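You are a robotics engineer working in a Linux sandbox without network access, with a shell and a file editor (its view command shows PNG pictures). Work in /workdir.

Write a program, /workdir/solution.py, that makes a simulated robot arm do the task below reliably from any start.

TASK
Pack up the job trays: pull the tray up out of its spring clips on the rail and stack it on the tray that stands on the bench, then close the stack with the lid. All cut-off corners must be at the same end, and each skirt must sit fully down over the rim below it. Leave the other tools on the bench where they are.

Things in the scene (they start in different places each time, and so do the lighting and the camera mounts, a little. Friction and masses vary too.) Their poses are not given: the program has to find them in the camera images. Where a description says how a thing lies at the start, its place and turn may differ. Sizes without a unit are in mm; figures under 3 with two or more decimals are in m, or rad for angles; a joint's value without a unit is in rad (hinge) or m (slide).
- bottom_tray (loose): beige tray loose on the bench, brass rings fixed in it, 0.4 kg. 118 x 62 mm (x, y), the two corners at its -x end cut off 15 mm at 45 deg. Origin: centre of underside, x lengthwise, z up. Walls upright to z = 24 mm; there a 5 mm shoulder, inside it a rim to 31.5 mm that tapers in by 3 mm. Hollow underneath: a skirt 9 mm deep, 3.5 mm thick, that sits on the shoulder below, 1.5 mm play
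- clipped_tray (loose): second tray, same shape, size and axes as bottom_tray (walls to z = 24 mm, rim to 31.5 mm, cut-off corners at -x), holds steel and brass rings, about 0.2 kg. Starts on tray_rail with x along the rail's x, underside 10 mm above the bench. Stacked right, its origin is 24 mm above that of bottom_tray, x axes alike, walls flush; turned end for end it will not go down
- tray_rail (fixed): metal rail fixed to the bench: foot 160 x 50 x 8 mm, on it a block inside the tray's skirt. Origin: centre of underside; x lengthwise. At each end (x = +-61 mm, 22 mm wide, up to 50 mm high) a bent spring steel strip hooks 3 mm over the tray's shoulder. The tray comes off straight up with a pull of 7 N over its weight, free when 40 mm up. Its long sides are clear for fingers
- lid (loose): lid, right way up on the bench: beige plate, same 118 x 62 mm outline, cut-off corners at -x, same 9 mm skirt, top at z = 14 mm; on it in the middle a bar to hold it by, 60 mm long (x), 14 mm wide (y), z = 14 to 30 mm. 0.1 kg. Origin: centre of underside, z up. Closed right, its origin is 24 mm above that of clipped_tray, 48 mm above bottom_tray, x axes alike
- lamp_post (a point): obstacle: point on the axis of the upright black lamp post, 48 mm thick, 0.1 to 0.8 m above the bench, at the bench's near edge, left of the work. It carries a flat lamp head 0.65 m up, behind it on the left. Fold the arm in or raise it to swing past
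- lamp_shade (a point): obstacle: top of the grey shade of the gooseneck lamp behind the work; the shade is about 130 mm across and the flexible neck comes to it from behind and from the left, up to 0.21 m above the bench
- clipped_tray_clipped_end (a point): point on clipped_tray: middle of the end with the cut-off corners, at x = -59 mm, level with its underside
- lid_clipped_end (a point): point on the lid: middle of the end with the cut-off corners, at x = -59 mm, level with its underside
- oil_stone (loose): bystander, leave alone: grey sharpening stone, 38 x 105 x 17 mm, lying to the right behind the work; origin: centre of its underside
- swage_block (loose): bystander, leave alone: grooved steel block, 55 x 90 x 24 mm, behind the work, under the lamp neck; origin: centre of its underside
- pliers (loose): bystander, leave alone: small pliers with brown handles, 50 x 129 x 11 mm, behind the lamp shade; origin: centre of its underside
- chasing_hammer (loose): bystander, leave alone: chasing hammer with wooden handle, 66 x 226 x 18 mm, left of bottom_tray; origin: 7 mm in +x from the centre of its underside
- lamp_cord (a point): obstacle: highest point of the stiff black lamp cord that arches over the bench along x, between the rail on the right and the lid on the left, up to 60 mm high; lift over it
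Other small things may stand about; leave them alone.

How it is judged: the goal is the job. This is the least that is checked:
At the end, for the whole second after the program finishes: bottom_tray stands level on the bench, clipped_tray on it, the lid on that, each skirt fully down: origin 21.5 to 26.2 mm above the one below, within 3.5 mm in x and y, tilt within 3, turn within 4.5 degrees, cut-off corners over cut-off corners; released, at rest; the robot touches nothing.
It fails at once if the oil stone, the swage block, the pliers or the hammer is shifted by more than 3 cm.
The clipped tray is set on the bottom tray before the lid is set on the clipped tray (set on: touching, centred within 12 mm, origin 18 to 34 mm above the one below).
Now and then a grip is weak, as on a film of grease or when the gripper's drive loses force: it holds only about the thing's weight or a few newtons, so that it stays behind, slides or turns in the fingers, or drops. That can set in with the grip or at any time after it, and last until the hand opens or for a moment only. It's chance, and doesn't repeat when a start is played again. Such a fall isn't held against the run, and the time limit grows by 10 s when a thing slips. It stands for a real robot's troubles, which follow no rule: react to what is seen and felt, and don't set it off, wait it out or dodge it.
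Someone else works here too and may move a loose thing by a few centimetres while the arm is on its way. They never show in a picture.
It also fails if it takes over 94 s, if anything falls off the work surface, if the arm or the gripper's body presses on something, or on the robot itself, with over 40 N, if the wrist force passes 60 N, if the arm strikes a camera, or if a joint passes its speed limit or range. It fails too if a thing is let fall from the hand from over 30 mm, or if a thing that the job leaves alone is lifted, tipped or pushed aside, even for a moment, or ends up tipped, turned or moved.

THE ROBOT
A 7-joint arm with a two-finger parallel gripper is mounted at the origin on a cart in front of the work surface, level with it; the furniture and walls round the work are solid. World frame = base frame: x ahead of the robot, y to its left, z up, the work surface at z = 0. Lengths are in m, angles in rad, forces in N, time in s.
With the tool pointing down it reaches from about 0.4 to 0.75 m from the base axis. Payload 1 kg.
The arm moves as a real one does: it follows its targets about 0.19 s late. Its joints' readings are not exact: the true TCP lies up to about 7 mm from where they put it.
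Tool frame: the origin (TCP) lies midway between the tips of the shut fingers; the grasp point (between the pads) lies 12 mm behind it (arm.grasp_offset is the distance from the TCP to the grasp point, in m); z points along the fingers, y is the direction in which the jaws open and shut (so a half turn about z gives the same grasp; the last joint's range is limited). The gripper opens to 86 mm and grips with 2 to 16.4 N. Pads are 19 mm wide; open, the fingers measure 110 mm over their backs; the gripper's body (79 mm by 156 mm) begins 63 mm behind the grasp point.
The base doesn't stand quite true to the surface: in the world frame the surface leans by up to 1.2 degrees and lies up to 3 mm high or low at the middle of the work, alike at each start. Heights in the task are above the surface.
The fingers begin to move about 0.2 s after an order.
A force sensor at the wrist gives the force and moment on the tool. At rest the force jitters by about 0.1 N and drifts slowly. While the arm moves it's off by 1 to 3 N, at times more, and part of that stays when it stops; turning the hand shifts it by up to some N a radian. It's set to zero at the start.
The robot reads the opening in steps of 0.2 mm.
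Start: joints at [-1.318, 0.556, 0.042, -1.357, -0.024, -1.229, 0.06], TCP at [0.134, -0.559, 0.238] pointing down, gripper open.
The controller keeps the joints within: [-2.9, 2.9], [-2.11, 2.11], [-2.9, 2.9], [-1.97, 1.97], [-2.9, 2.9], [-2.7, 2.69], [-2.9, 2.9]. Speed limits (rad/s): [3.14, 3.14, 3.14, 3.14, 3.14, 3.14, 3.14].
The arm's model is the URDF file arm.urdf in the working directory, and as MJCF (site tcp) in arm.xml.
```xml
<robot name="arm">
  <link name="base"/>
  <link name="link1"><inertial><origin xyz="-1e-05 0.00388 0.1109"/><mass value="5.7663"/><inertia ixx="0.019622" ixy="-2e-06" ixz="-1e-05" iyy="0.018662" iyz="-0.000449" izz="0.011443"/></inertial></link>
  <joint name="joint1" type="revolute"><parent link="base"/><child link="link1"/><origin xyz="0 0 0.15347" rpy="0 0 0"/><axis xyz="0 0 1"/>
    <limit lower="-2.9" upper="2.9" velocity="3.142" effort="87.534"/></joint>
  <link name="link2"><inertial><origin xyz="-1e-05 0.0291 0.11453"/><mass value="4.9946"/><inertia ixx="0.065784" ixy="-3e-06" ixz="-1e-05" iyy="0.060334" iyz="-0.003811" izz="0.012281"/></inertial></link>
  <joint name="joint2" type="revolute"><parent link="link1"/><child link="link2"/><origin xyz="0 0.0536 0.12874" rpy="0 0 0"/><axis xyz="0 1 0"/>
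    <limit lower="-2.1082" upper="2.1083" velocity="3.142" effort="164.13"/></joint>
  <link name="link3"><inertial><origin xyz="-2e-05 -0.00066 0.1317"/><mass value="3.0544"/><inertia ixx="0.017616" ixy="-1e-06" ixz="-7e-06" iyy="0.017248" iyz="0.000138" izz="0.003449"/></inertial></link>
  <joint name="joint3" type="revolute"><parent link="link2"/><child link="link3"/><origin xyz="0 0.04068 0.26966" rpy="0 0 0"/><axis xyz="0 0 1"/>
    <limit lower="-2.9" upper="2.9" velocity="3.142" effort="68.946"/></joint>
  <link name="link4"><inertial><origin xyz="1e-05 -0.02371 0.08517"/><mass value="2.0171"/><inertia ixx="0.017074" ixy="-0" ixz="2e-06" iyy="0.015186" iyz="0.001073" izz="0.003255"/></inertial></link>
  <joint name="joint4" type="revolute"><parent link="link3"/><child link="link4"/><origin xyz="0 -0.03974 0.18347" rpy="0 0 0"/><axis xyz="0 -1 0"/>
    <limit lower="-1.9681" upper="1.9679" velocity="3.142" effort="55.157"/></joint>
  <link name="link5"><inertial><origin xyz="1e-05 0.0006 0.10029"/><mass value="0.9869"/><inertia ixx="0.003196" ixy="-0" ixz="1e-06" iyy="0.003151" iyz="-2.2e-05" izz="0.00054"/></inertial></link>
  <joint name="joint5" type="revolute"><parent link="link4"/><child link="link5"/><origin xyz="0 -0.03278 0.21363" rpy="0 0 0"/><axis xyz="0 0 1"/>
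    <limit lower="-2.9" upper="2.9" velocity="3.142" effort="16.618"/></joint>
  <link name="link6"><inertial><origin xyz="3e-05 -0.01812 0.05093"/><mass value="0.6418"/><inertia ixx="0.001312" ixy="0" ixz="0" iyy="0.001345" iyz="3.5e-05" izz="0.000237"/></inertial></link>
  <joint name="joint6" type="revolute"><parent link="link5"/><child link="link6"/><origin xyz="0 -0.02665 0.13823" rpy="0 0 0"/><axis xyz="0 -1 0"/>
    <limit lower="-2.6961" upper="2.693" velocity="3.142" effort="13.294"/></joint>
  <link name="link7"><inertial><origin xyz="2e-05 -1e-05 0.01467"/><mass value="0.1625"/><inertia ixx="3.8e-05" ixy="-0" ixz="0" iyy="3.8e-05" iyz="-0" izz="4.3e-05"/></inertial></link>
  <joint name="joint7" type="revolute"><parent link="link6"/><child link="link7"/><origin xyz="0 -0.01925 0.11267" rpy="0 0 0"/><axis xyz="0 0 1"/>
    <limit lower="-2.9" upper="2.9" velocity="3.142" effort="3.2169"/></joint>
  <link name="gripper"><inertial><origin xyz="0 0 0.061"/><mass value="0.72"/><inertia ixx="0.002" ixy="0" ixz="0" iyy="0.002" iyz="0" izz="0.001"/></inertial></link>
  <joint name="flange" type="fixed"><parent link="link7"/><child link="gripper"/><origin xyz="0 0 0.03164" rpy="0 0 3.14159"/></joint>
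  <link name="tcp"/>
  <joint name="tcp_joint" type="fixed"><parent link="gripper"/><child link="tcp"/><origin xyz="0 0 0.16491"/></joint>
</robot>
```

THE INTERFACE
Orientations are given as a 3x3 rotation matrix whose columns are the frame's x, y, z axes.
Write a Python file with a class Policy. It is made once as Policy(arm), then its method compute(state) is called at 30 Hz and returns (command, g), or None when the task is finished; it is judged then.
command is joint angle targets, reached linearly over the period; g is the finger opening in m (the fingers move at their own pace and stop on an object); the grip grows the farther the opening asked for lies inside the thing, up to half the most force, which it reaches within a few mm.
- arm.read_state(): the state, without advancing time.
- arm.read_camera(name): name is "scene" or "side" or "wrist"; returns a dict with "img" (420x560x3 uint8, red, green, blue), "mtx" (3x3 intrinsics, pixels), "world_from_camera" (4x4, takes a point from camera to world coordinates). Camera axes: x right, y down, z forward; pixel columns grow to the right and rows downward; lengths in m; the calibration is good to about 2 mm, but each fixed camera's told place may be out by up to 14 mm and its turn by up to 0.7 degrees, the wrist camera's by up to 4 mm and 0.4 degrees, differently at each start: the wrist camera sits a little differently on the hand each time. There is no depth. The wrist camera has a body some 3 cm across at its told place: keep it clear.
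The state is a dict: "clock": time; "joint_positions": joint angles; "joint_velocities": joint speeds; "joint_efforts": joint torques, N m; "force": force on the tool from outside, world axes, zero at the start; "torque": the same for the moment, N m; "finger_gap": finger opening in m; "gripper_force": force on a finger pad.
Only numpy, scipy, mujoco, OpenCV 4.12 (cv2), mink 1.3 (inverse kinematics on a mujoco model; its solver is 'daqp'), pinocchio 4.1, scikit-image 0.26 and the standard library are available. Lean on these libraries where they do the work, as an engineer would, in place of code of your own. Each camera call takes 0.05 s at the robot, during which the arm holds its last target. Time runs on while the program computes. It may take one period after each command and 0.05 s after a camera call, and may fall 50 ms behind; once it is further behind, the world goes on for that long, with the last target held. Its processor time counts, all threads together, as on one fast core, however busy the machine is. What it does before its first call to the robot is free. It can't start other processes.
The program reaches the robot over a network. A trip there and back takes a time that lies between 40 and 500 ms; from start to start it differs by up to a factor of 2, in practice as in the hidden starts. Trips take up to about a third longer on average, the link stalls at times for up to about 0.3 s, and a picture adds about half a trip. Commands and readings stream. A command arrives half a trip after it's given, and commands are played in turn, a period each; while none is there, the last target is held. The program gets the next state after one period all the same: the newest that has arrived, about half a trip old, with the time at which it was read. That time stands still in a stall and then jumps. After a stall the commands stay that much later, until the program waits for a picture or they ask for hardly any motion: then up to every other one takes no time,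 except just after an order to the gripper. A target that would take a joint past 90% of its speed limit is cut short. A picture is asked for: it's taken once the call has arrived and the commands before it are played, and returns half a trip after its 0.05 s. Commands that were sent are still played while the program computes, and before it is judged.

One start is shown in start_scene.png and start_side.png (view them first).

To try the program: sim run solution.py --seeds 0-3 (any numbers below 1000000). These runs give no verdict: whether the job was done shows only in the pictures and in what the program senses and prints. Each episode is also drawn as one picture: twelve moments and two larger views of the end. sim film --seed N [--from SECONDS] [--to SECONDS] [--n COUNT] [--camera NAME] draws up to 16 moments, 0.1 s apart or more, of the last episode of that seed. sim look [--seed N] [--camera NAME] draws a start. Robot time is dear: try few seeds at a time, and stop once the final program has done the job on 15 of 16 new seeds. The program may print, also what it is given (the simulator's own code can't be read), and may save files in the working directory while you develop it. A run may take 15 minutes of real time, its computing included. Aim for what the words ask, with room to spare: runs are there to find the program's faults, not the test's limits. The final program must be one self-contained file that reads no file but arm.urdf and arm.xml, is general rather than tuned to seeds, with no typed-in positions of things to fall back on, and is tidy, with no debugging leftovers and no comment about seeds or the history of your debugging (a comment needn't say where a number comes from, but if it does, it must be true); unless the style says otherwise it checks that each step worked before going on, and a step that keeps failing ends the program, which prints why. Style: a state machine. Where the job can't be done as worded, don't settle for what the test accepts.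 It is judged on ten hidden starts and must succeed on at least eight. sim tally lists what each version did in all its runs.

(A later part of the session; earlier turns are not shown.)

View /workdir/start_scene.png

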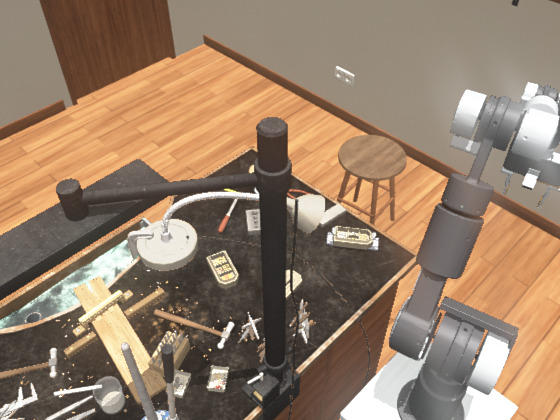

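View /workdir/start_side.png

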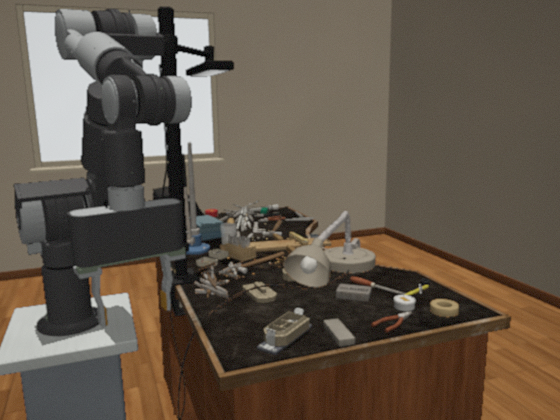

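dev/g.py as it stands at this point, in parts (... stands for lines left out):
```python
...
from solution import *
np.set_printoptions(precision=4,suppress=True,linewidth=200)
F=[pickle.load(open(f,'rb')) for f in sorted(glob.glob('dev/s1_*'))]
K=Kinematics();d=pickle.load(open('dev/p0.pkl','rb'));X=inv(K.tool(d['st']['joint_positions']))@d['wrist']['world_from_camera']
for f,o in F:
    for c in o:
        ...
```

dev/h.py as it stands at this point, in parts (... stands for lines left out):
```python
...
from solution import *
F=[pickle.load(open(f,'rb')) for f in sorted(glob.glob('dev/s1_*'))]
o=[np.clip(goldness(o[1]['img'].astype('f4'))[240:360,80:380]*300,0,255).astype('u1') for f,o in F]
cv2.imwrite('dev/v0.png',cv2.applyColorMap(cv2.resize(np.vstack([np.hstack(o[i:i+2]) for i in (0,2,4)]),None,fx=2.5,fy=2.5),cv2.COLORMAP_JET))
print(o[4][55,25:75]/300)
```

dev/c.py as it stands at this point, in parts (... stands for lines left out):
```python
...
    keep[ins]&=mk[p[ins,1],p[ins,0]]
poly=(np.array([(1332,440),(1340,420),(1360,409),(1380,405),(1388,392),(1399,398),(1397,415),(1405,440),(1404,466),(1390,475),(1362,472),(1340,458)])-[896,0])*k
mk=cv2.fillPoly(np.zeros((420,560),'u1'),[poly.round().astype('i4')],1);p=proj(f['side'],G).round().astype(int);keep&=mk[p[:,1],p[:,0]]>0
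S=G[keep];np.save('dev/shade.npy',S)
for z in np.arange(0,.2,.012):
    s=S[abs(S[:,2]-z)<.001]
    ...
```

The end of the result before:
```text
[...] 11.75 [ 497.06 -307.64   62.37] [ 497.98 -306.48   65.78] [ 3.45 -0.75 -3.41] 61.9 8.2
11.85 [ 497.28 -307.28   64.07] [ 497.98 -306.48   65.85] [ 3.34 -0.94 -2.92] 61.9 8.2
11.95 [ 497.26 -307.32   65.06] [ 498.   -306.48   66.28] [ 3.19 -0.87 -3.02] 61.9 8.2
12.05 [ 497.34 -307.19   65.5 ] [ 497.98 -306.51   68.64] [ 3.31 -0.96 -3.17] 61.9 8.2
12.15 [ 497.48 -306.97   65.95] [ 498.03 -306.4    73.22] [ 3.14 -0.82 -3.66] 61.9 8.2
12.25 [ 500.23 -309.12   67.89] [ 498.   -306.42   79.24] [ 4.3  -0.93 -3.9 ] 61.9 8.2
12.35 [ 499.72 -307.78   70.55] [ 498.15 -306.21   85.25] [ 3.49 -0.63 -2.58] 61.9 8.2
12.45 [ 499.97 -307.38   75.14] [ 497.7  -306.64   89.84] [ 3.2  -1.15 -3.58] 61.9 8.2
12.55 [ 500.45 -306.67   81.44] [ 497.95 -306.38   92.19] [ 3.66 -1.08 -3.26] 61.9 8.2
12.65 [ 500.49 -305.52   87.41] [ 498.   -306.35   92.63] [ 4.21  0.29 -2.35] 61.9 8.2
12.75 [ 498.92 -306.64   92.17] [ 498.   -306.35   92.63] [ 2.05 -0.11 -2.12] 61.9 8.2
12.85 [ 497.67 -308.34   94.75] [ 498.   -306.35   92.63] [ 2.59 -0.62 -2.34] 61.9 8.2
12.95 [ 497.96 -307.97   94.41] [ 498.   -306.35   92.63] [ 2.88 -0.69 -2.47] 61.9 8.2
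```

```bash
cd /workdir; cat > dev/bench.py <<'E'
import sys,glob,time;sys.path.insert(0,'dev')
from lv import *
F=[pickle.load(open(f,'rb')) for f in sorted(glob.glob('dev/s1_*'))]
K=Kinematics();d=pickle.load(open('dev/p0.pkl','rb'));X=inv(K.tool(d['st']['joint_positions']))@d['wrist']['world_from_camera']
V=[]
for f,o in F:
    for c in o:
        a=[c,c['world_from_camera']@inv(X),X,c['st']['finger_gap']];a[2]=pose(View(*a).mount_shift())@X;V.append(a)
for s in ('4a','5a'): V+=[a[:4] for a in load(s)['views'][1:4]]
o=[];R=[]
for a in V:
    v=View(*a)
    for p,f in v.find_parts(LEVEL,.55).items():
        R.append((p.name,f.cover,f.pose[2,3]*1e3))
        if f.quality<.85:
            k=3;im=cv2.resize(a[0]['img'][:,:,::-1],None,fx=k,fy=k,interpolation=cv2.INTER_CUBIC);draw(im,v,f.pose,p.wall,(0,0,255),k)
            im=cv2.getRectSubPix(im,(440,440),tuple((v.project(f.pose[:3,3])*k).tolist()));cv2.putText(im,f'{f.cover:.2f} {f.pose[2,3]*1e3:.0f}',(5,20),0,.7,(0,255,0),2);o.append(im)
for n in PARTS:
    r=np.array([x[1:] for x in R if x[0]==n]);print(n,len(r),r.mean(0),r.std(0),np.sort(r[:,0]),np.sort(r[:,1]).round())
cv2.imwrite('dev/v0.png',grid(o[:16],4))
E
python3 dev/bench.py
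```

View /workdir/dev/v0.png

```text
bottom tray 18 [ 0.89 -6.42] [ 0.12 13.29] [0.67 0.68 0.73 0.75 0.79 0.8  0.85 0.95 0.96 0.96 0.97 0.99 1.   1.   1.   1.   1.   1.  ] [-56. -26.  -4.  -3.  -3.  -3.  -2.  -2.  -2.  -2.  -2.  -2.  -2.  -1.  -1.  -1.  -1.   0.]
clipped tray 19 [ 0.83 -3.13] [ 0.09 16.22] [0.59 0.71 0.73 0.74 0.76 0.77 0.82 0.82 0.84 0.84 0.85 0.85 0.86 0.89 0.89 0.91 0.93 0.93 0.94] [-45. -32. -28. -21.  -9.  -8.  -4.   0.   3.   7.   7.   7.   8.   8.   8.   9.   9.  10.  11.]
lid 28 [ 0.92 -4.9 ] [0.11 4.17] [0.56 0.7  0.73 0.81 0.83 0.84 0.84 0.86 0.89 0.92 0.93 0.96 0.96 0.96 0.97 0.98 0.98 0.99 0.99 1.   1.   1.   1.   1.   1.   1.   1.   1.  ] [-19. -12. -11.  -9.  -9.  -7.  -7.  -7.  -7.  -6.  -6.  -4.  -4.  -4.  -3.  -3.  -3.  -3.  -2.  -2.  -2.  -2.  -2.  -1.  -1.  -1.  -0.   0.]
```

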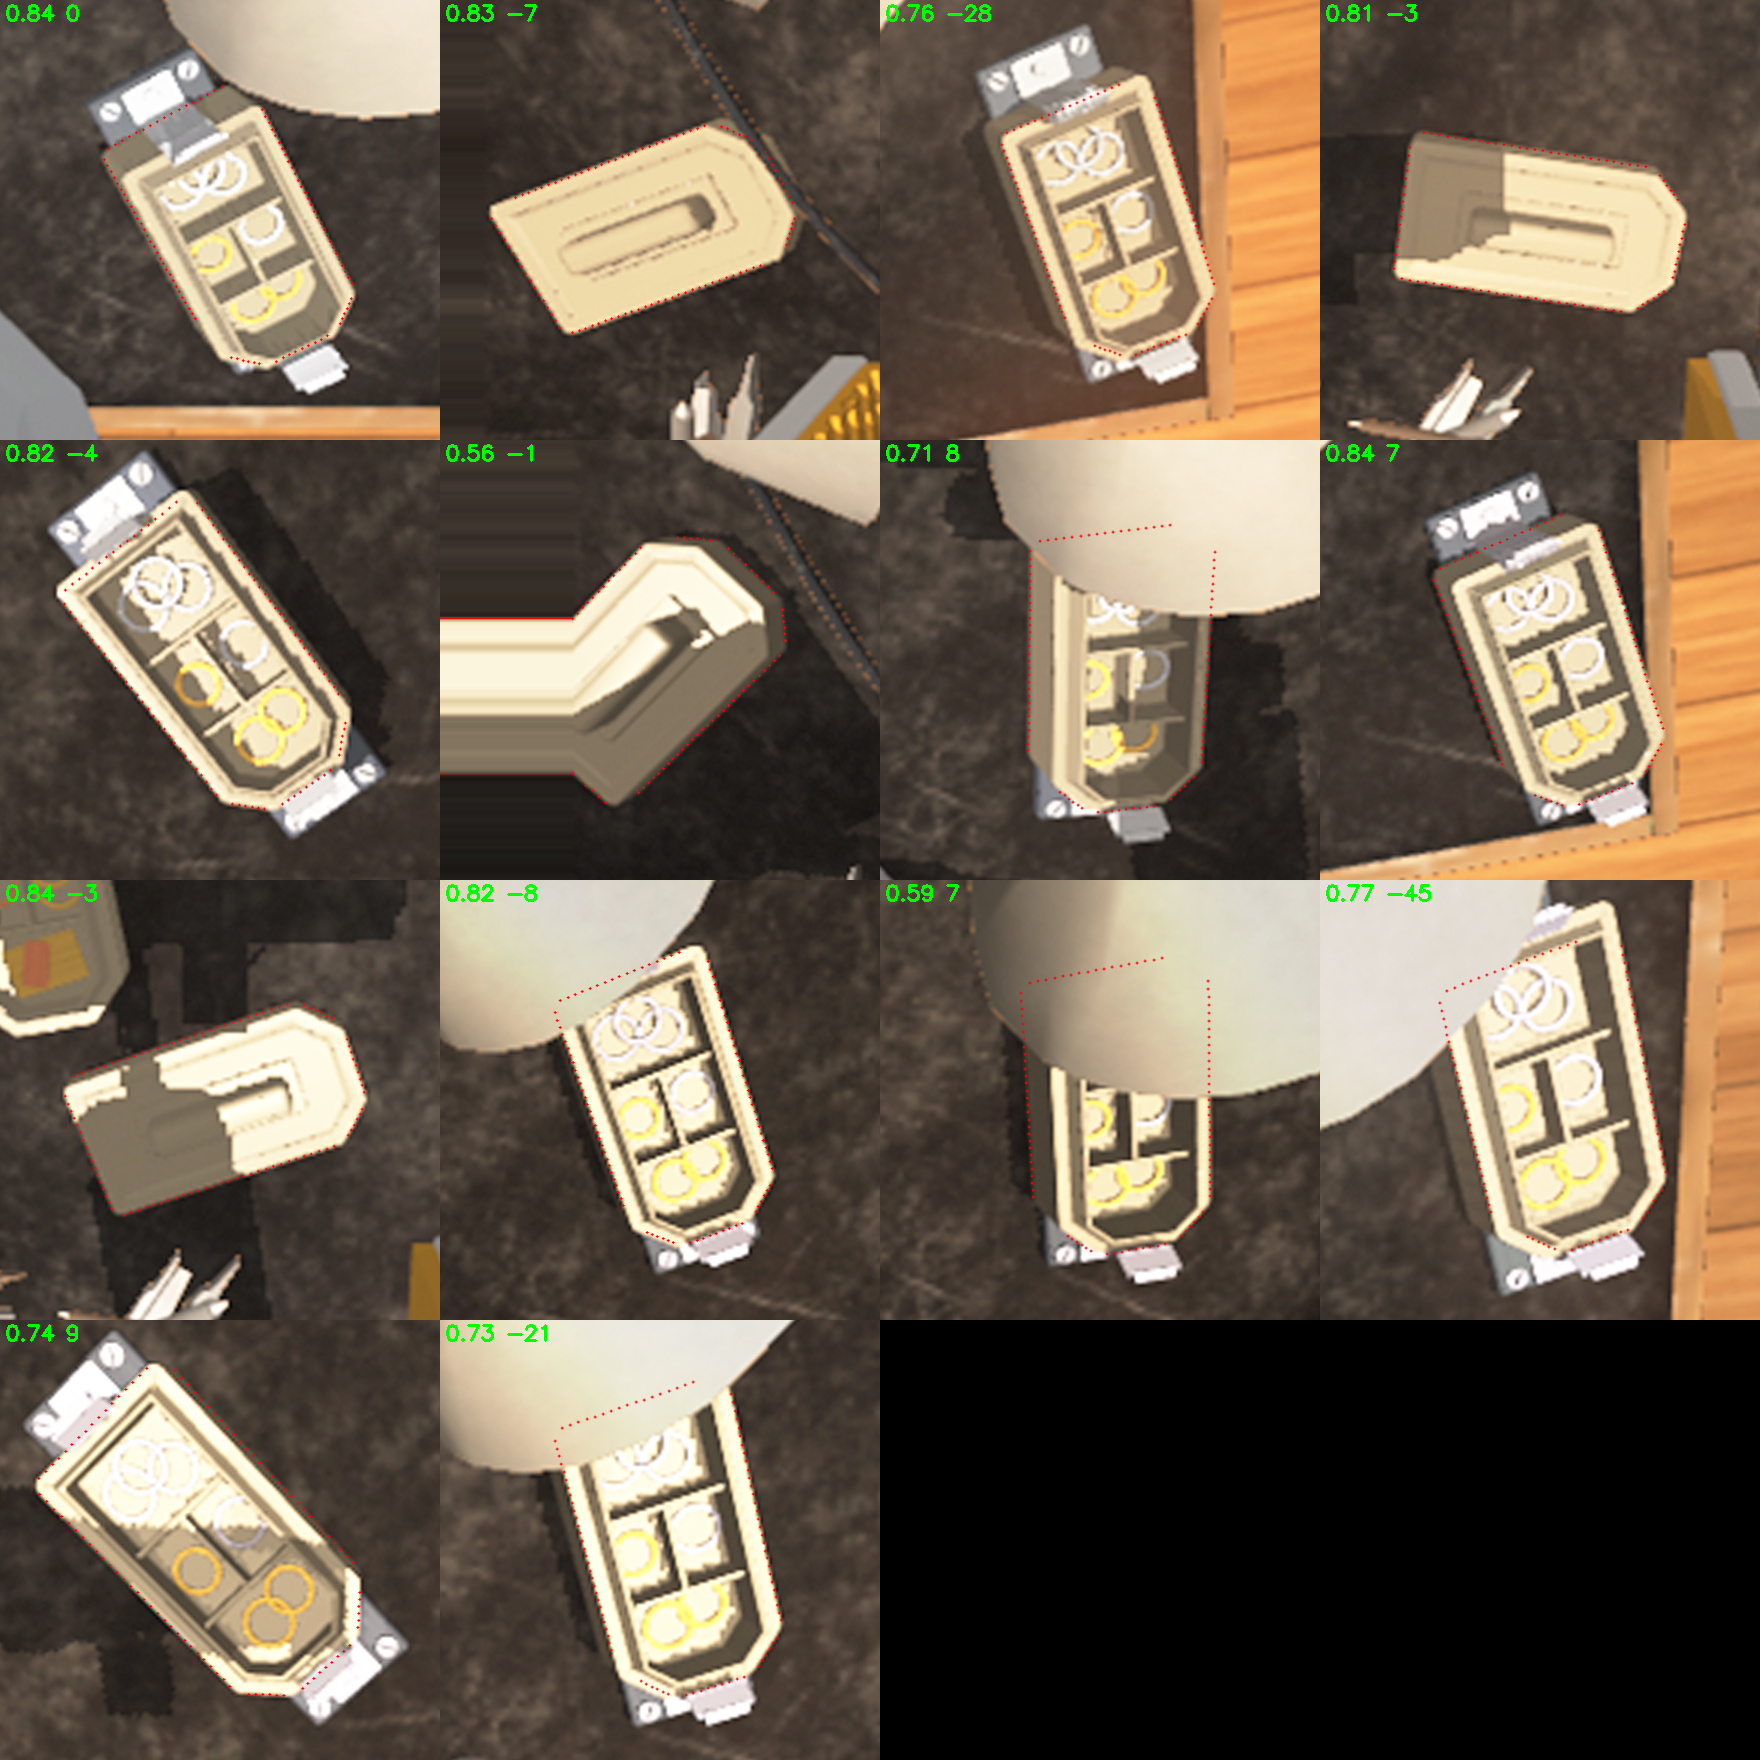

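```bash
cd /workdir; cat > dev/t.py <<'E'
from ed import edit
edit(
(("        def errors(x):\n","    def scatter("),'''        def errors(x):
            lines = self.project(apply(moved(x), points)).reshape(2, 1, -1, 2)
            foot, top = np.sum((lines - edges.reshape(2, -1, 2)) * normals.reshape(2, -1, 2), -1)
            return np.where(np.abs(foot) < np.abs(top), foot, top).ravel()

        def residuals(x):
            e = errors(x)[found] / (reach / 5)
            return np.r_[np.sign(e) * np.sqrt(np.log1p(e * e) / 2), x]

        x = start
        for reach in (12, 6, 3):
            T = moved(x)
            points, tangents = (np.tile(a, (2, 1)) for a in self.silhouette(T, wall))
            points[len(points) // 2:, 2] = wall
            pixels = self.project(apply(T, points))
            along = self.project(apply(T, points + MM * tangents)) - pixels
            normals = along[:, ::-1] * (-1, 1) / norm(along, axis=1, keepdims=True)
            visible = sample(self.clear, pixels[None])[0] > 0.5
            edges, found = self.edges_near(pixels, normals, reach)
            found &= visible
            x = least_squares(residuals, x, method="lm", max_nfev=70, xtol=1e-3, ftol=1e-3).x
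        hits, visible, on_end = (a.reshape(2, -1).any(0) for a in
                                 (found & (np.abs(errors(x)) < 1.2), visible, tangents[:, 1] != 0))
        ends_seen = np.sum(hits & on_end) >= 6
        return Fit(moved(x), ends_seen * hits.sum() / max(visible.sum(), 40), hits.mean())

'''),
('''"""Pull the outline onto the picture's edges; `start` is in units of `spread`."""''','''"""Pull the outline onto the picture's edges; `start` is in units of `spread`.

        A shaded wall can be as dark as the bench, so its top edge counts as well as its foot.
        """'''),
("""        return fit if fit.quality >= least else None
""","""        return fit if fit.quality >= least else None

    def track_resting(self, part, prior):
        \"\"\"Like track(), for a part out of the hand: level, unless a tilt fits clearly better.\"\"\"
        fit = self.track(part, levelled(prior), LEVEL)
        if fit is None or fit.quality < 0.85 or tilt_of(prior) > 3 * DEG:
            askew = self.track(part, prior, ASKEW)
            if askew and (fit is None or askew.quality > fit.quality + 0.05):
                fit = askew
        if fit and -0.02 < fit.pose[2, 3] < 0.08 and self.identify(fit.pose) is part:
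            return fit
        return None
"""),
(("    def find_parts(","\n\n# ----"),'''    def find_parts(self, wanted):
        """Fits of the wanted parts, wherever they show in the picture."""
        for rough in self.candidates():
            part = self.identify(rough)
            if part in wanted:
                for turn in (0, np.pi):
                    fit = self.track_resting(part, rough @ pose(rotvec=(0, 0, turn)))
                    if fit and fit.cover > 0.45 and fit.quality > 0.65:
                        yield part, fit
'''),
("24 * MM, 62 * MM, 2 * MM, 82","24 * MM, 62 * MM, 4 * MM, 82"),
("CARRY_Z = 0.09         # underside of a carried part passes","CARRY_Z = 0.075        # lowest corner of a carried part passes"),
("SURVEY_VIEWS =","ROCK = 18 * DEG        # roll that levers the tray's shoulder past the hooks of the clips\nSURVEY_VIEWS ="),
("OPEN = 86 * MM\n","OPEN = 86 * MM\nPAD_BACK = 12 * MM     # from the finger tips back to the grasp point\n"),
("        self.visits = Counter()\n","        self.rail = None                      # where the clipped tray was first measured\n        self.visits = Counter()\n"),
("self.part.tip_z + 0.012), 0, lean) @ pose((0, 0, 0.012))","self.part.tip_z + PAD_BACK), 0, lean) @ pose((0, 0, PAD_BACK))"),
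(("    def update(self, view","    def measure_grip"),'''    def look_for_part(self):
        """A picture without the other parts, on which a dropped one may have come to lie."""
        view = self.robot.look()
        for other, T in self.poses.items():
            if other is not self.part:
                view.hide(apply(T, prism(-T[2, 3], other.wall)))
        return view

    def remeasure(self):
        """Refit the part to be picked up. Returns how far it was from its last pose, or None."""
        expected = self.poses[self.part]
        fit = self.look_for_part().track_resting(self.part, expected)
        if fit is None:
            return None
        self.poses[self.part] = fit.pose
        return distance(fit.pose, expected)

'''),
(("    def stack_viewpoint","    # ---- states"),'''    def look_past_part(self):
        """A picture without the held part, whose place in the hand is measured on the way."""
        view = self.robot.look()
        self.measure_grip(view)
        view.hide(apply(view.tool @ inv(self.grip), prism(0, self.part.wall) * (1.04, 1.08, 1)))
        return view

    def seat_pose(self):
        return raised(levelled(self.poses[self.base]), STACK_PITCH)

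    def seating_tool_pose(self):
        """A part that has swung far in the fingers is left to swing back as it touches down."""
        lean = np.arcsin(self.grip[0, 2])
        excess = lean - np.clip(lean, -3 * DEG, 18 * DEG)
        grasp_point = pose(apply(self.grip, (0, 0, -PAD_BACK)))
        return self.seat_pose() @ turned_about(grasp_point, (0, excess, 0), self.grip)

'''),
("def at_height(","def turned_about(frame, rotvec, T):\n    return frame @ pose(rotvec=rotvec) @ inv(frame) @ T\n\n\ndef at_height("),
("def angle(A, B):","def plan_distance(A, B):\n    return norm(A[:2, 3] - B[:2, 3])\n\n\ndef angle(A, B):"),
("norm(goal[:2, 3] - start[:2, 3]) > 0.06","plan_distance(goal, start) > 0.07"),
)
s=open('/workdir/solution.py').read()
s=s[:s.index("    def survey(self):")]+'''    def survey(self):
        """Look over the bench from above: for all the parts at first, later for a lost one."""
        robot = self.robot
        if self.base not in self.poses:
            self.poses.clear()
        wanted = {self.part} if self.poses else {BOTTOM, TRAY, LID}
        spots = [hand_down((reach * np.cos(bearing), reach * np.sin(bearing), TRAVEL_Z), bearing)
                 for bearing, reach in SURVEY_VIEWS]
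        if self.poses:
            spots.sort(key=lambda spot: distance(spot, robot.target))
        found = {}
        for spot in spots:
            yield from robot.travel(spot)
            for part, fit in self.look_for_part().find_parts(wanted):
                if part not in found or fit.cover > found[part].cover:
                    found[part] = fit
            if all(part in found and found[part].cover > 0.8 for part in wanted):
                break
        self.poses.update({part: fit.pose for part, fit in found.items()})
        missing = [part.name for part in (self.part, self.base) if part in wanted - set(found)]
        if missing:
            return State.SURVEY, "cannot find the " + " or the ".join(missing)
        return State.APPROACH, f"{self.part.name} found"

    def approach(self):
        """Hover over the part and measure it from close by."""
        robot = self.robot
        if self.part not in self.poses:
            return State.SURVEY, f"{self.part.name} not seen yet"
        self.grip = self.choose_grip()
        hover = self.poses[self.part] @ raised(self.grip, HOVER)
        if not (yield from robot.travel(hover)):
            return State.SURVEY, "bumped into something"
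        if angle(robot.target, hover) > 12 * DEG:
            return State.SURVEY, f"{self.part.name} is out of reach"
        shift = self.remeasure()
        if shift is None:
            return State.SURVEY, f"{self.part.name} is not where it was"
        if shift > 15 * MM:
            return State.APPROACH, f"{self.part.name} is {shift / MM:.0f} mm from where it was"
        seen = self.poses[self.part]
        if plan_distance(seen, self.seat_pose()) < 8 * MM and self.is_down(seen):
            return State.VERIFY, f"{self.part.name} is on the stack already"
        if self.rail is None:
            self.rail = seen
        return State.GRASP, f"{self.part.name} measured"

    def grasp(self):
        """Measure the part once more from just above it, then go down and close the fingers."""
        robot = self.robot
        yield from robot.move(self.poses[self.part] @ raised(self.grip, 38 * MM))
        yield from robot.settle()
        shift = self.remeasure()
        if shift is None or shift > 8 * MM:
            return State.APPROACH, f"{self.part.name} has moved"
        seen = self.poses[self.part]
        robot.opening = self.part.opening
        speed = 0.035 if self.visits[self.part, State.LIFT] == 0 else 0.02
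        if (yield from robot.move(seen @ self.grip, speed=speed, stop=robot.force_guard(8.0))):
            yield from robot.wait(0.2)
        else:
            yield from robot.move(raised(robot.target, 2 * MM), stop=never)
            yield from robot.settle()
        if distance(robot.target, seen @ self.grip) < 0.2 * self.part.width + 2 * MM:
            yield from robot.set_fingers(SHUT)
            if self.grip_is_square():
                self.grip = inv(seen) @ robot.tool
                return State.LIFT, f"{self.part.name} gripped"
            yield from robot.set_fingers(self.part.opening)
        yield from robot.move(seen @ raised(self.grip, HOVER), stop=never)
        return State.APPROACH, f"missed the {self.part.name}"

    def lift(self):
        """Pull the part up, then measure how it sits in the hand.

        The clips hold about as much as the pads' friction can pull. So the tray is first
        rocked over one long edge, which spreads both clips while the rail bears the load.
        """
        robot = self.robot
        seen, slipped = self.poses[self.part], self.slip_guard(25.0)
        start, steps = robot.target, []
        if self.part is TRAY and plan_distance(seen, self.rail) < 15 * MM:
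            edge = seen @ pose(MM * np.array([0, -26, 6]))
            roll = ROCK - np.arcsin(seen[2, 1])
            half, start = (turned_about(edge, (a, 0, 0), start) for a in (roll / 2, roll))
            steps += [((half, start), 0.035), ((raised(start, 45 * MM),), 0.03)]
        else:
            steps += [((raised(start, 30 * MM),), 0.06)]
        top = max(CARRY_Z + 0.02, start[2, 3] + 0.055)
        steps += [((at_height(levelled(seen) @ self.grip, top),), 0.07)]
        for goals, speed in steps:
            if not (yield from robot.move(*goals, speed=speed, stop=slipped)):
                return State.PUT_DOWN, f"{self.part.name} slipped or stuck"
        yield from robot.wait(0.3)
        if not self.grip_is_square():
            return State.PUT_DOWN, f"{self.part.name} slipped"
        if not self.measure_grip(robot.look()):
            return State.PUT_DOWN, f"{self.part.name} not seen in the hand"
        return State.CARRY, f"{self.part.name} lifted"

    def carry(self):
        """Take the part low down and in front of the lamp shade to just short of the stack."""
        robot = self.robot
        start, base = robot.target, levelled(self.poses[self.base])
        hang = apply(inv(self.grip), prism(0))[:, 2].max()
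        goal = base @ hand_down((-STAND_OFF, 0, CARRY_Z + hang))
        lane = [hand_down((INNER_LANE, y, goal[2, 3] + 0.01), yaw_of(start) / 2)
                for y in LANE_STOPS if start[1, 3] < y - 0.01]
        arrived = yield from robot.move(*lane, goal, speed=0.2, stop=self.slip_guard())
        yield from robot.settle()
        if not self.grip_is_square():
            return State.PUT_DOWN, f"{self.part.name} slipped"
        if not arrived:
            yield from robot.move(raised(robot.target, 30 * MM), stop=never)
            return State.CARRY, "bumped into something"
        return State.AIM, f"{self.part.name} at the stack"

    def aim(self):
        """Measure the held part and the tray it goes on in one picture."""
        robot = self.robot
        expected = self.poses[self.base]
        least = 0.85 if self.visits[self.part, State.AIM] == 1 else 0.65
        fit = self.look_past_part().track(self.base, levelled(expected), LEVEL, least)
        if fit and distance(fit.pose, expected) < 10 * MM:
            self.poses[self.base] = fit.pose
            return State.SEAT, f"{self.base.name} measured"
        if fit is None:
            wider_view = raised(robot.target @ pose((-0.03, 0, 0)), 0.06)
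            yield from robot.move(wider_view, stop=self.slip_guard())
            yield from robot.settle()
            if not self.grip_is_square():
                return State.PUT_DOWN, f"{self.part.name} slipped"
            fit = self.look_past_part().track(self.base, levelled(expected), SHIFTED, 0.7)
        if fit:
            self.poses[self.base] = fit.pose
        return State.CARRY, f"{self.base.name} is not where it was"

    def seat(self):
        """Lower the skirt over the rim until the shoulder bears the part, and let go."""
        robot = self.robot
        goal = self.seating_tool_pose()
        droop = self.seat_pose()[2, 3] - apply(goal @ inv(self.grip), prism(0))[:, 2].min()
        arrived = yield from robot.move(raised(goal, droop + 35 * MM), raised(goal, droop + 14 * MM),
                                        speed=0.09, stop=self.slip_guard())
        yield from robot.settle()
        if not self.grip_is_square():
            return State.PUT_DOWN, f"{self.part.name} slipped"
        if not arrived:
            yield from robot.move(raised(robot.target, 20 * MM), stop=never)
            return State.CARRY, "bumped into something"
        resting = self.rest_guard(TOUCH_FORCE)
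        if (yield from robot.move(raised(goal, 2 * MM), speed=0.016, stop=resting)):
            yield from robot.move(raised(goal, -6 * MM), speed=0.006, stop=resting)
        yield from robot.settle()
        height = robot.tool[2, 3] - goal[2, 3]
        if height > 3 * MM and self.visits[self.part, State.SEAT] % 2 and self.holding():
            yield from robot.move(raised(robot.target, 35 * MM), stop=never)
            return State.CARRY, f"{self.part.name} stopped {height / MM:.1f} mm high"
        yield from robot.set_fingers(self.part.opening)
        yield from robot.move(raised(robot.target, 45 * MM), stop=never)
        return State.VERIFY, f"{self.part.name} released {height / MM:+.1f} mm from its seat"

    def verify(self):
        """See that the released part lies level, one pitch above the one below."""
        robot, seat = self.robot, self.seat_pose()
        yield from robot.travel(seat @ hand_down((-STAND_OFF, 0.018, self.part.wall + HOVER)))
        view = robot.look()
        fit = view.track(self.part, seat, ASKEW)
        if fit is None or view.identify(fit.pose) is not self.part:
            return State.SURVEY, f"{self.part.name} is not on the stack"
        self.poses[self.part] = fit.pose
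        report = (f"({(fit.pose - seat)[2, 3] / MM:+.1f} mm, "
                  f"{plan_distance(fit.pose, seat) / MM:.1f} mm aside, "
                  f"tilt {tilt_of(fit.pose) / DEG:.1f} deg)")
        if not self.is_down(fit.pose):
            return State.APPROACH, f"{self.part.name} is not fully down {report}"
        if self.part is LID:
            return State.DONE, f"lid is down {report}"
        del self.poses[BOTTOM]
        self.part, self.base = LID, TRAY
        return State.APPROACH, f"clipped tray is down {report}"

    def put_down(self):
        """After a slip: lower whatever is still held until it rests, and only then open."""
        robot = self.robot
        start = robot.target
        yield from robot.set_fingers(SHUT)
        if self.holding():
            yield from robot.move(at_height(start, 2 * MM), speed=0.02, stop=self.rest_guard(6.0))
        yield from robot.set_fingers(self.part.opening if self.holding() else SHUT)
        yield from robot.move(at_height(start, max(start[2, 3], CARRY_Z + 0.03)), stop=never)
        if plan_distance(start, self.seat_pose()) < 15 * MM:
            return State.VERIFY, "hand is free"
        if plan_distance(start, self.poses[self.part]) < 30 * MM:
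            return State.APPROACH, "hand is free"
        return State.SURVEY, "hand is free"
'''
open('/workdir/solution.py','w').write(s)
edit(
("    def seating_tool_pose(",'''    def is_down(self, T):
        return abs((T - self.seat_pose())[2, 3]) < 2.8 * MM and tilt_of(T) < 3 * DEG

    def seating_tool_pose('''),
("    def slip_guard(self, limit=BUMP_FORCE):\n",'''    def rest_guard(self, limit):
        """A test for whether the held part has come to rest on something, or is gone."""
        base = self.robot.force[2]
        return lambda: self.robot.force[2] - base > limit or not self.holding()

    def slip_guard(self, limit=BUMP_FORCE):
        """A test for whether the held part has slipped or run into something."""
'''),
(("    def touch_guard","    def travel"),""),
("""        for T in (*over, goal):
""","""        for T in (*over, goal):
            if T is goal:
                self.opening = OPEN
"""),
('over the lamp unless it is close by."""','over the lamp unless it is close by, and open it."""'),
("class Kinematics:",'def never():\n    """The `stop` test of a move away from a contact."""\n    return False\n\n\nclass Kinematics:'),
("ASKEW = ","SHIFTED = np.array([0.025, 0.025, 0.003, 0.008, 0.008, 0.15])\nASKEW = "),
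("HOVER = ","LANE_STOPS = (-0.2, -0.09)   # y of the waypoints on it\nHOVER = "),
(("        fit = view.track(self.part, view.tool @ inv(self.grip), GRIPPED)","    def look_past_part"),'''        grasp_point = view.tool @ pose((0, 0, -PAD_BACK))
        fits = []
        for swing in DEG * np.array([0, 25, -25, 50, -50]):
            prior = turned_about(grasp_point, (0, swing, 0), view.tool @ inv(self.grip))
            fit = view.track(self.part, prior, GRIPPED)
            if fit:
                fits.append(fit)
                if fit.quality > 0.8:
                    break
        if fits:
            self.grip = inv(max(fits, key=lambda f: f.quality).pose) @ view.tool
        return bool(fits)

'''),
)
E
python3 dev/t.py; sed -i 's/for p,f in v.find_parts(LEVEL,.55).items():/for p,f in dict(sorted(v.find_parts(set(PARTS.values())),key=lambda x:x[1].cover)).items():/' dev/bench.py; python3 dev/bench.py
cat > dev/mc.py <<'E'
# kinematic dry run of the real state machine with perfect vision: clearances to the fixed obstacles
import sys,io,contextlib;sys.path.insert(0,'dev')
from lv import *
import solution as S
from scipy.spatial import cKDTree
sh=np.load('dev/shade.npy');sh=sh[(sh[:,0]<.64)&(sh[:,1]<-.105)]
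N=np.array([(.63,-.131,.178),(.70,-.07,.205),(.78,.02,.2),(.84,.1,.15),(.86,.13,.08)]);neck=np.vstack([np.linspace(a,b,30) for a,b in zip(N,N[1:])])
tS,tN=cKDTree(sh),cKDTree(neck);L=np.linspace
body=box(L(-.04,.04,9),L(-.078,.078,15),L(-.075,-.14,5));wr=np.array([(.04*np.cos(a),.04*np.sin(a),z) for a in L(0,6.28,12) for z in L(-.14,-.3,8)])
K=Kinematics();rng=np.random.default_rng(int(sys.argv[1]));U=rng.uniform
class Arm:
    def read_state(s): return dict(clock=s.t,joint_positions=s.q,joint_velocities=np.zeros(7),force=np.zeros(3),finger_gap=s.g)
    def read_camera(s,n): return dict(world_from_camera=np.eye(4))
class FV:
    def __init__(s,tool):s.tool=tool
    def hide(s,p):pass
    def find_parts(s,w):return [(p,Fit(W[p],1,1)) for p in w if s.tool[1,3]>0]
    def track_resting(s,p,pr):return Fit(pr,1,1)
    def track(s,p,pr,*a):return Fit(pr,1,1)
    def identify(s,T):return P.part
S.Robot.look=lambda r:FV(r.tool)
for it in range(40):
    while 1:
        x,y=U(.39,.5),U(-.33,-.22)
        if x+y<.228:break
    W={TRAY:pose((x,y,.01),(0,0,U(0,.7))),BOTTOM:pose((U(.56,.7),U(.05,.21),0),(0,0,U(-.42,.42))),LID:pose((U(.455,.54),U(-.05,.06),0),(0,0,U(1.1,1.95)))}
    a=Arm();a.t=0;a.q=np.array([-1.318,.556,.042,-1.357,-.024,-1.229,.06]);a.g=.086;P=Policy(a);m={};n=0;out=io.StringIO()
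    def rec(k,v):
        if v<m.get(k,(9,))[0]:m[k]=(v,out.getvalue().split()[-1][:4]+P.part.name[0] if out.getvalue() else '')
    with contextlib.redirect_stdout(out):
      while (r:=P.compute(a.read_state())) is not None:
        rec('v',-np.abs(r[0]-getattr(a,'c',a.q)).max()*30/1e2);a.c=r[0];a.q=a.q+(r[0]-a.q)*.3;a.g=max(r[1],P.part.width);a.t+=1/30;n+=1
        if n%3:continue
        T=K.tool(a.q);D=K.config.data;cam=apply(T,[(.0774,.018,-.1455)]);h=np.vstack([body,wr,box((-.012,.012),(-a.g/2-.012,a.g/2+.012),L(0,-.07,4))])
        if r[1]==0:h=np.vstack([h,apply(inv(P.grip),prism(0,.024))])
        h=apply(T,h);rec('camS',tS.query(cam)[0][0]-.018);rec('camN',tN.query(cam)[0][0]-.028);rec('S',tS.query(h,distance_upper_bound=.1)[0].min());rec('N',tN.query(h)[0].min()-.01)
        R=D.xmat[3].reshape(3,3);e=np.array([D.xpos[4]+R@(.06*np.cos(t),.14,.06*np.sin(t)) for t in L(0,6.28,16)]);rec('elbow',norm(e[:,:2]-(.312,.215),axis=1).min()-.024)
        rec('fore',norm(L(D.xpos[4],D.xpos[6],10)[:,:2]-(.312,.215),axis=1).min()-.024-.06)
    print({k:f'{v[0]*1e3:.0f} {v[1]}' for k,v in m.items()},*[np.r_[W[p][:2,3],yaw_of(W[p])] for p in (TRAY,BOTTOM,LID)],out.getvalue().split()[-1],round(a.t))
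E
python3 dev/mc.py 0 | tr -d "'"
```

```text
bottom tray 19 [ 0.9  -1.69] [0.12 0.93] [0.68 0.69 0.72 0.77 0.78 0.82 0.85 0.86 0.96 0.96 0.98 0.99 1.   1.   1.   1.   1.   1.   1.  ] [-3. -3. -3. -3. -2. -2. -2. -2. -2. -2. -1. -1. -1. -1. -1. -1. -1. -0.  0.]
clipped tray 19 [0.88 3.91] [0.07 8.54] [0.72 0.73 0.76 0.83 0.84 0.85 0.85 0.86 0.89 0.89 0.89 0.91 0.91 0.92 0.94 0.95 0.96 0.98 0.99] [-19. -10.  -9.  -9.   3.   4.   5.   7.   8.   8.   9.   9.   9.   9.   9.  10.  10.  10.  11.]
lid 30 [ 0.93 -0.88] [0.15 7.66] [0.47 0.47 0.68 0.73 0.83 0.91 0.93 0.97 0.98 0.98 0.99 0.99 1.   1.   1.   1.   1.   1.   1.   1.   1.   1.   1.   1.   1.   1.   1.   1.   1.   1.  ] [-11. -10.  -9.  -7.  -4.  -4.  -3.  -3.  -3.  -3.  -2.  -2.  -2.  -2.  -2.  -2.  -2.  -2.  -1.  -1.  -1.  -1.  -1.  -0.  -0.   0.   0.   2.  26.  26.]
{v: -19 CARRl, camS: 47 CARRc, camN: 105 CARRc, N: 101 APPRc, elbow: 19 SEATc, fore: 19 APPRl, S: 32 CARRc} [ 0.46 -0.3   0.03] [0.56 0.18 0.35] [0.51 0.03 1.56] DONE 37
{v: -18 CARRl, camS: 49 CARRc, camN: 43 SEATl, N: 29 SEATl, elbow: 19 APPRl, fore: 90 APPRc, S: 27 CARRc} [ 0.39 -0.24  0.02] [0.66 0.08 0.31] [ 0.5  -0.02  1.46] DONE 36
{v: -18 APPRl, camS: 48 CARRc, camN: 80 SEATl, N: 94 SEATl, elbow: 19 CARRc, fore: 65 APPRl, S: 28 CARRc} [ 0.39 -0.32  0.47] [ 0.65  0.15 -0.1 ] [0.54 0.06 1.68] DONE 39
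{v: -18 CARRl, camS: 38 GRASc, camN: 106 CARRc, N: 103 APPRc, elbow: 20 SEATc, fore: 28 APPRl, S: 31 CARRc} [ 0.46 -0.25  0.27] [0.58 0.17 0.02] [0.48 0.   1.86] DONE 38
{v: -19 CARRc, camS: 45 CARRc, camN: 106 CARRc, N: 92 APPRc, elbow: 19 SEATl, fore: 45 APPRl, S: 29 CARRc} [ 0.49 -0.29  0.4 ] [ 0.61  0.15 -0.14] [0.49 0.05 1.29] DONE 38
{v: -18 APPRl, camS: 47 CARRc, camN: 49 SEATl, N: 31 SEATl, elbow: 19 APPRl, fore: 88 APPRl, S: 25 CARRc} [ 0.46 -0.32  0.58] [0.67 0.09 0.32] [ 0.46 -0.01  1.23] DONE 38
{v: -18 CARRl, camS: 47 CARRc, camN: 106 CARRc, N: 109 APPRc, elbow: 19 SEATc, fore: 40 APPRl, S: 29 CARRc} [ 0.44 -0.24  0.16] [ 0.57  0.11 -0.25] [0.46 0.01 1.35] DONE 39
{v: -18 APPRc, camS: 47 CARRc, camN: 64 SEATl, N: 63 SEATl, elbow: 19 VERIc, fore: 79 APPRl, S: 25 CARRc} [ 0.46 -0.31  0.66] [0.61 0.07 0.11] [ 0.53 -0.    1.91] DONE 39
{v: -18 APPRl, camS: 47 CARRc, camN: 89 SEATl, N: 82 APPRl, elbow: 19 CARRl, fore: 72 APPRl, S: 26 CARRc} [ 0.44 -0.28  0.43] [ 0.7   0.2  -0.03] [0.52 0.   1.55] DONE 39
{v: -18 CARRc, camS: 44 GRASc, camN: 103 SEATl, N: 95 APPRc, elbow: 20 CARRc, fore: 57 APPRl, S: 27 CARRc} [ 0.48 -0.28  0.51] [ 0.66  0.2  -0.32] [0.52 0.05 1.92] DONE 40
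{v: -21 CARRc, camS: 50 CARRc, camN: 25 SEATl, N: 3 SEATl, elbow: 19 APPRl, fore: 89 APPRl, S: 25 CARRc} [ 0.39 -0.23  0.69] [0.69 0.07 0.4 ] [0.53 0.04 1.51] DONE 38
{v: -19 CARRc, camS: 49 CARRc, camN: 106 CARRc, N: 42 APPRl, elbow: 19 SEATc, fore: 45 APPRl, S: 25 CARRc} [ 0.42 -0.24  0.65] [ 0.6   0.14 -0.05] [ 0.53 -0.05  1.72] DONE 41
{v: -18 APPRc, camS: 46 CARRc, camN: 106 CARRc, N: 48 APPRl, elbow: 20 SEATc, fore: 16 APPRl, S: 29 CARRc} [ 0.46 -0.33  0.5 ] [0.56 0.17 0.01] [ 0.53 -0.04  1.82] DONE 40
{v: -18 CARRl, camS: 49 CARRc, camN: 61 SEATc, N: 73 VERIl, elbow: 19 CARRl, fore: 71 APPRl, S: 29 CARRc} [ 0.4  -0.29  0.3 ] [ 0.7   0.14 -0.2 ] [0.48 0.05 1.29] DONE 39
{v: -18 CARRl, camS: 48 CARRc, camN: 106 CARRc, N: 99 CARRc, elbow: 20 CARRc, fore: 53 APPRl, S: 28 CARRc} [ 0.4  -0.3   0.41] [0.64 0.18 0.05] [ 0.48 -0.    1.8 ] DONE 39
{v: -18 APPRc, camS: 47 CARRc, camN: 11 SEATl, N: 22 SEATl, elbow: 19 APPRl, fore: 90 APPRc, S: 27 CARRc} [ 0.43 -0.27  0.42] [ 0.68  0.07 -0.08] [ 0.53 -0.05  1.8 ] DONE 39
{v: -18 APPRl, camS: 48 CARRc, camN: 72 SEATl, N: 65 VERIl, elbow: 19 VERIl, fore: 80 APPRl, S: 31 CARRc} [ 0.44 -0.24  0.01] [0.61 0.06 0.13] [0.48 0.03 1.9 ] DONE 37
{v: -18 APPRl, camS: 48 CARRc, camN: 92 SEATl, N: 89 APPRl, elbow: 19 SEATc, fore: 58 APPRl, S: 31 CARRc} [ 0.4  -0.23  0.04] [ 0.61  0.12 -0.01] [0.54 0.04 1.36] DONE 37
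{v: -20 CARRc, camS: 47 LIFTc, camN: 90 SEATl, N: 70 SEATl, elbow: 19 VERIl, fore: 76 APPRl, S: 26 CARRc} [ 0.42 -0.24  0.62] [0.63 0.11 0.42] [ 0.48 -0.03  1.85] DONE 39
{v: -18 APPRc, camS: 15 GRASc, camN: 89 SEATl, N: 65 SEATl, elbow: 19 CARRl, fore: 76 APPRl, S: 25 CARRc} [ 0.48 -0.26  0.67] [0.69 0.17 0.3 ] [ 0.48 -0.03  1.67] DONE 40
{v: -18 APPRl, camS: 46 CARRc, camN: 67 SEATl, N: 61 VERIl, elbow: 19 CARRl, fore: 76 APPRl, S: 30 CARRc} [ 0.47 -0.31  0.28] [0.69 0.14 0.07] [0.47 0.01 1.54] DONE 38
{v: -18 CARRc, camS: 48 CARRc, camN: 106 CARRc, N: 73 APPRl, elbow: 19 SEATc, fore: 22 APPRl, S: 27 CARRc} [ 0.4  -0.22  0.4 ] [0.56 0.17 0.4 ] [ 0.51 -0.01  1.26] DONE 38
{v: -18 CARRl, camS: 46 CARRc, camN: 106 CARRc, N: 96 APPRc, elbow: 21 CARRc, fore: 51 APPRl, S: 26 CARRc} [ 0.46 -0.31  0.4 ] [ 0.64  0.2  -0.36] [0.5  0.03 1.25] DONE 39
{v: -19 CARRc, camS: 47 CARRc, camN: 106 CARRc, N: 101 APPRc, elbow: 19 SEATl, fore: 66 VERIl, S: 27 CARRc} [ 0.43 -0.32  0.51] [0.57 0.11 0.31] [0.5  0.05 1.75] DONE 36
{v: -18 CARRl, camS: 47 CARRc, camN: 105 CARRc, N: 74 APPRl, elbow: 20 SEATc, fore: 16 APPRl, S: 30 CARRc} [ 0.49 -0.32  0.05] [0.57 0.19 0.11] [ 0.5  -0.03  1.67] DONE 38
{v: -19 CARRc, camS: 47 CARRc, camN: 106 CARRc, N: 77 APPRl, elbow: 21 CARRc, fore: 52 APPRl, S: 29 CARRc} [ 0.42 -0.25  0.32] [ 0.63  0.18 -0.34] [ 0.5  -0.03  1.79] DONE 40
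{v: -18 APPRl, camS: 35 GRASc, camN: 76 SEATl, N: 75 SEATl, elbow: 19 CARRl, fore: 74 APPRl, S: 30 CARRc} [ 0.44 -0.22  0.13] [ 0.69  0.18 -0.02] [0.52 0.02 1.66] DONE 38
{v: -19 CARRc, camS: 45 CARRc, camN: 102 SEATl, N: 78 APPRl, elbow: 19 VERIl, fore: 72 APPRl, S: 27 CARRc} [ 0.49 -0.32  0.58] [0.61 0.1  0.41] [0.52 0.   1.46] DONE 37
{v: -18 CARRl, camS: 45 CARRc, camN: 85 SEATl, N: 54 APPRl, elbow: 19 CARRl, fore: 69 APPRl, S: 26 CARRc} [ 0.49 -0.32  0.5 ] [ 0.67  0.18 -0.15] [ 0.52 -0.03  1.41] DONE 39
{v: -18 APPRl, camS: 48 CARRc, camN: 53 SEATl, N: 45 SEATl, elbow: 19 VERIl, fore: 87 APPRl, S: 29 CARRc} [ 0.44 -0.27  0.08] [0.62 0.05 0.21] [ 0.53 -0.03  1.7 ] DONE 37
{v: -18 APPRc, camS: 34 GRASc, camN: 53 SEATl, N: 38 SEATl, elbow: 20 APPRl, fore: 87 APPRl, S: 26 CARRc} [ 0.48 -0.28  0.69] [0.7  0.13 0.21] [0.53 0.   1.83] DONE 39
{v: -19 CARRc, camS: 47 CARRc, camN: 45 SEATl, N: 53 VERIl, elbow: 19 VERIc, fore: 83 APPRl, S: 28 CARRc} [ 0.47 -0.3   0.54] [ 0.64  0.07 -0.09] [0.46 0.   1.46] DONE 38
{v: -18 APPRl, camS: 48 CARRc, camN: 80 SEATl, N: 59 SEATl, elbow: 19 CARRl, fore: 80 APPRl, S: 31 CARRc} [ 0.44 -0.27  0.09] [0.69 0.16 0.27] [0.53 0.01 1.13] DONE 36
{v: -19 CARRc, camS: 33 GRASc, camN: 106 CARRc, N: 78 APPRl, elbow: 19 CARRc, fore: 55 APPRl, S: 27 CARRc} [ 0.47 -0.27  0.58] [0.63 0.18 0.42] [ 0.48 -0.03  1.43] DONE 38
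{v: -18 APPRl, camS: 46 CARRc, camN: 106 CARRc, N: 97 APPRc, elbow: 20 SEATl, fore: 26 APPRl, S: 27 CARRc} [ 0.47 -0.28  0.41] [ 0.58  0.17 -0.18] [0.47 0.04 1.58] DONE 39
{v: -18 CARRl, camS: 44 GRASc, camN: 41 SEATl, N: 66 SEATl, elbow: 19 CARRl, fore: 78 APPRl, S: 31 CARRc} [ 0.44 -0.23  0.06] [ 0.66  0.1  -0.27] [ 0.51 -0.01  1.38] DONE 37
{v: -19 CARRl, camS: 45 CARRc, camN: 105 CARRc, N: 81 GRASl, elbow: 19 SEATl, fore: 79 VERIl, S: 26 CARRc} [ 0.49 -0.31  0.36] [0.56 0.08 0.32] [0.52 0.01 1.29] DONE 34
{v: -18 CARRl, camS: 48 CARRc, camN: 96 SEATl, N: 87 CARRc, elbow: 19 CARRc, fore: 67 APPRl, S: 26 CARRc} [ 0.45 -0.33  0.5 ] [0.66 0.15 0.09] [ 0.46 -0.02  1.59] DONE 39
{v: -19 CARRc, camS: 27 LIFTc, camN: 106 CARRc, N: 101 LIFTl, elbow: 19 SEATc, fore: 39 APPRl, S: 26 CARRc} [ 0.43 -0.22  0.65] [0.58 0.14 0.16] [ 0.47 -0.02  1.71] DONE 40
{v: -18 APPRl, camS: 45 CARRc, camN: 63 SEATl, N: 69 SEATl, elbow: 19 CARRl, fore: 75 APPRl, S: 26 GRASl} [ 0.49 -0.29  0.17] [ 0.68  0.14 -0.02] [ 0.48 -0.04  1.12] DONE 37
```

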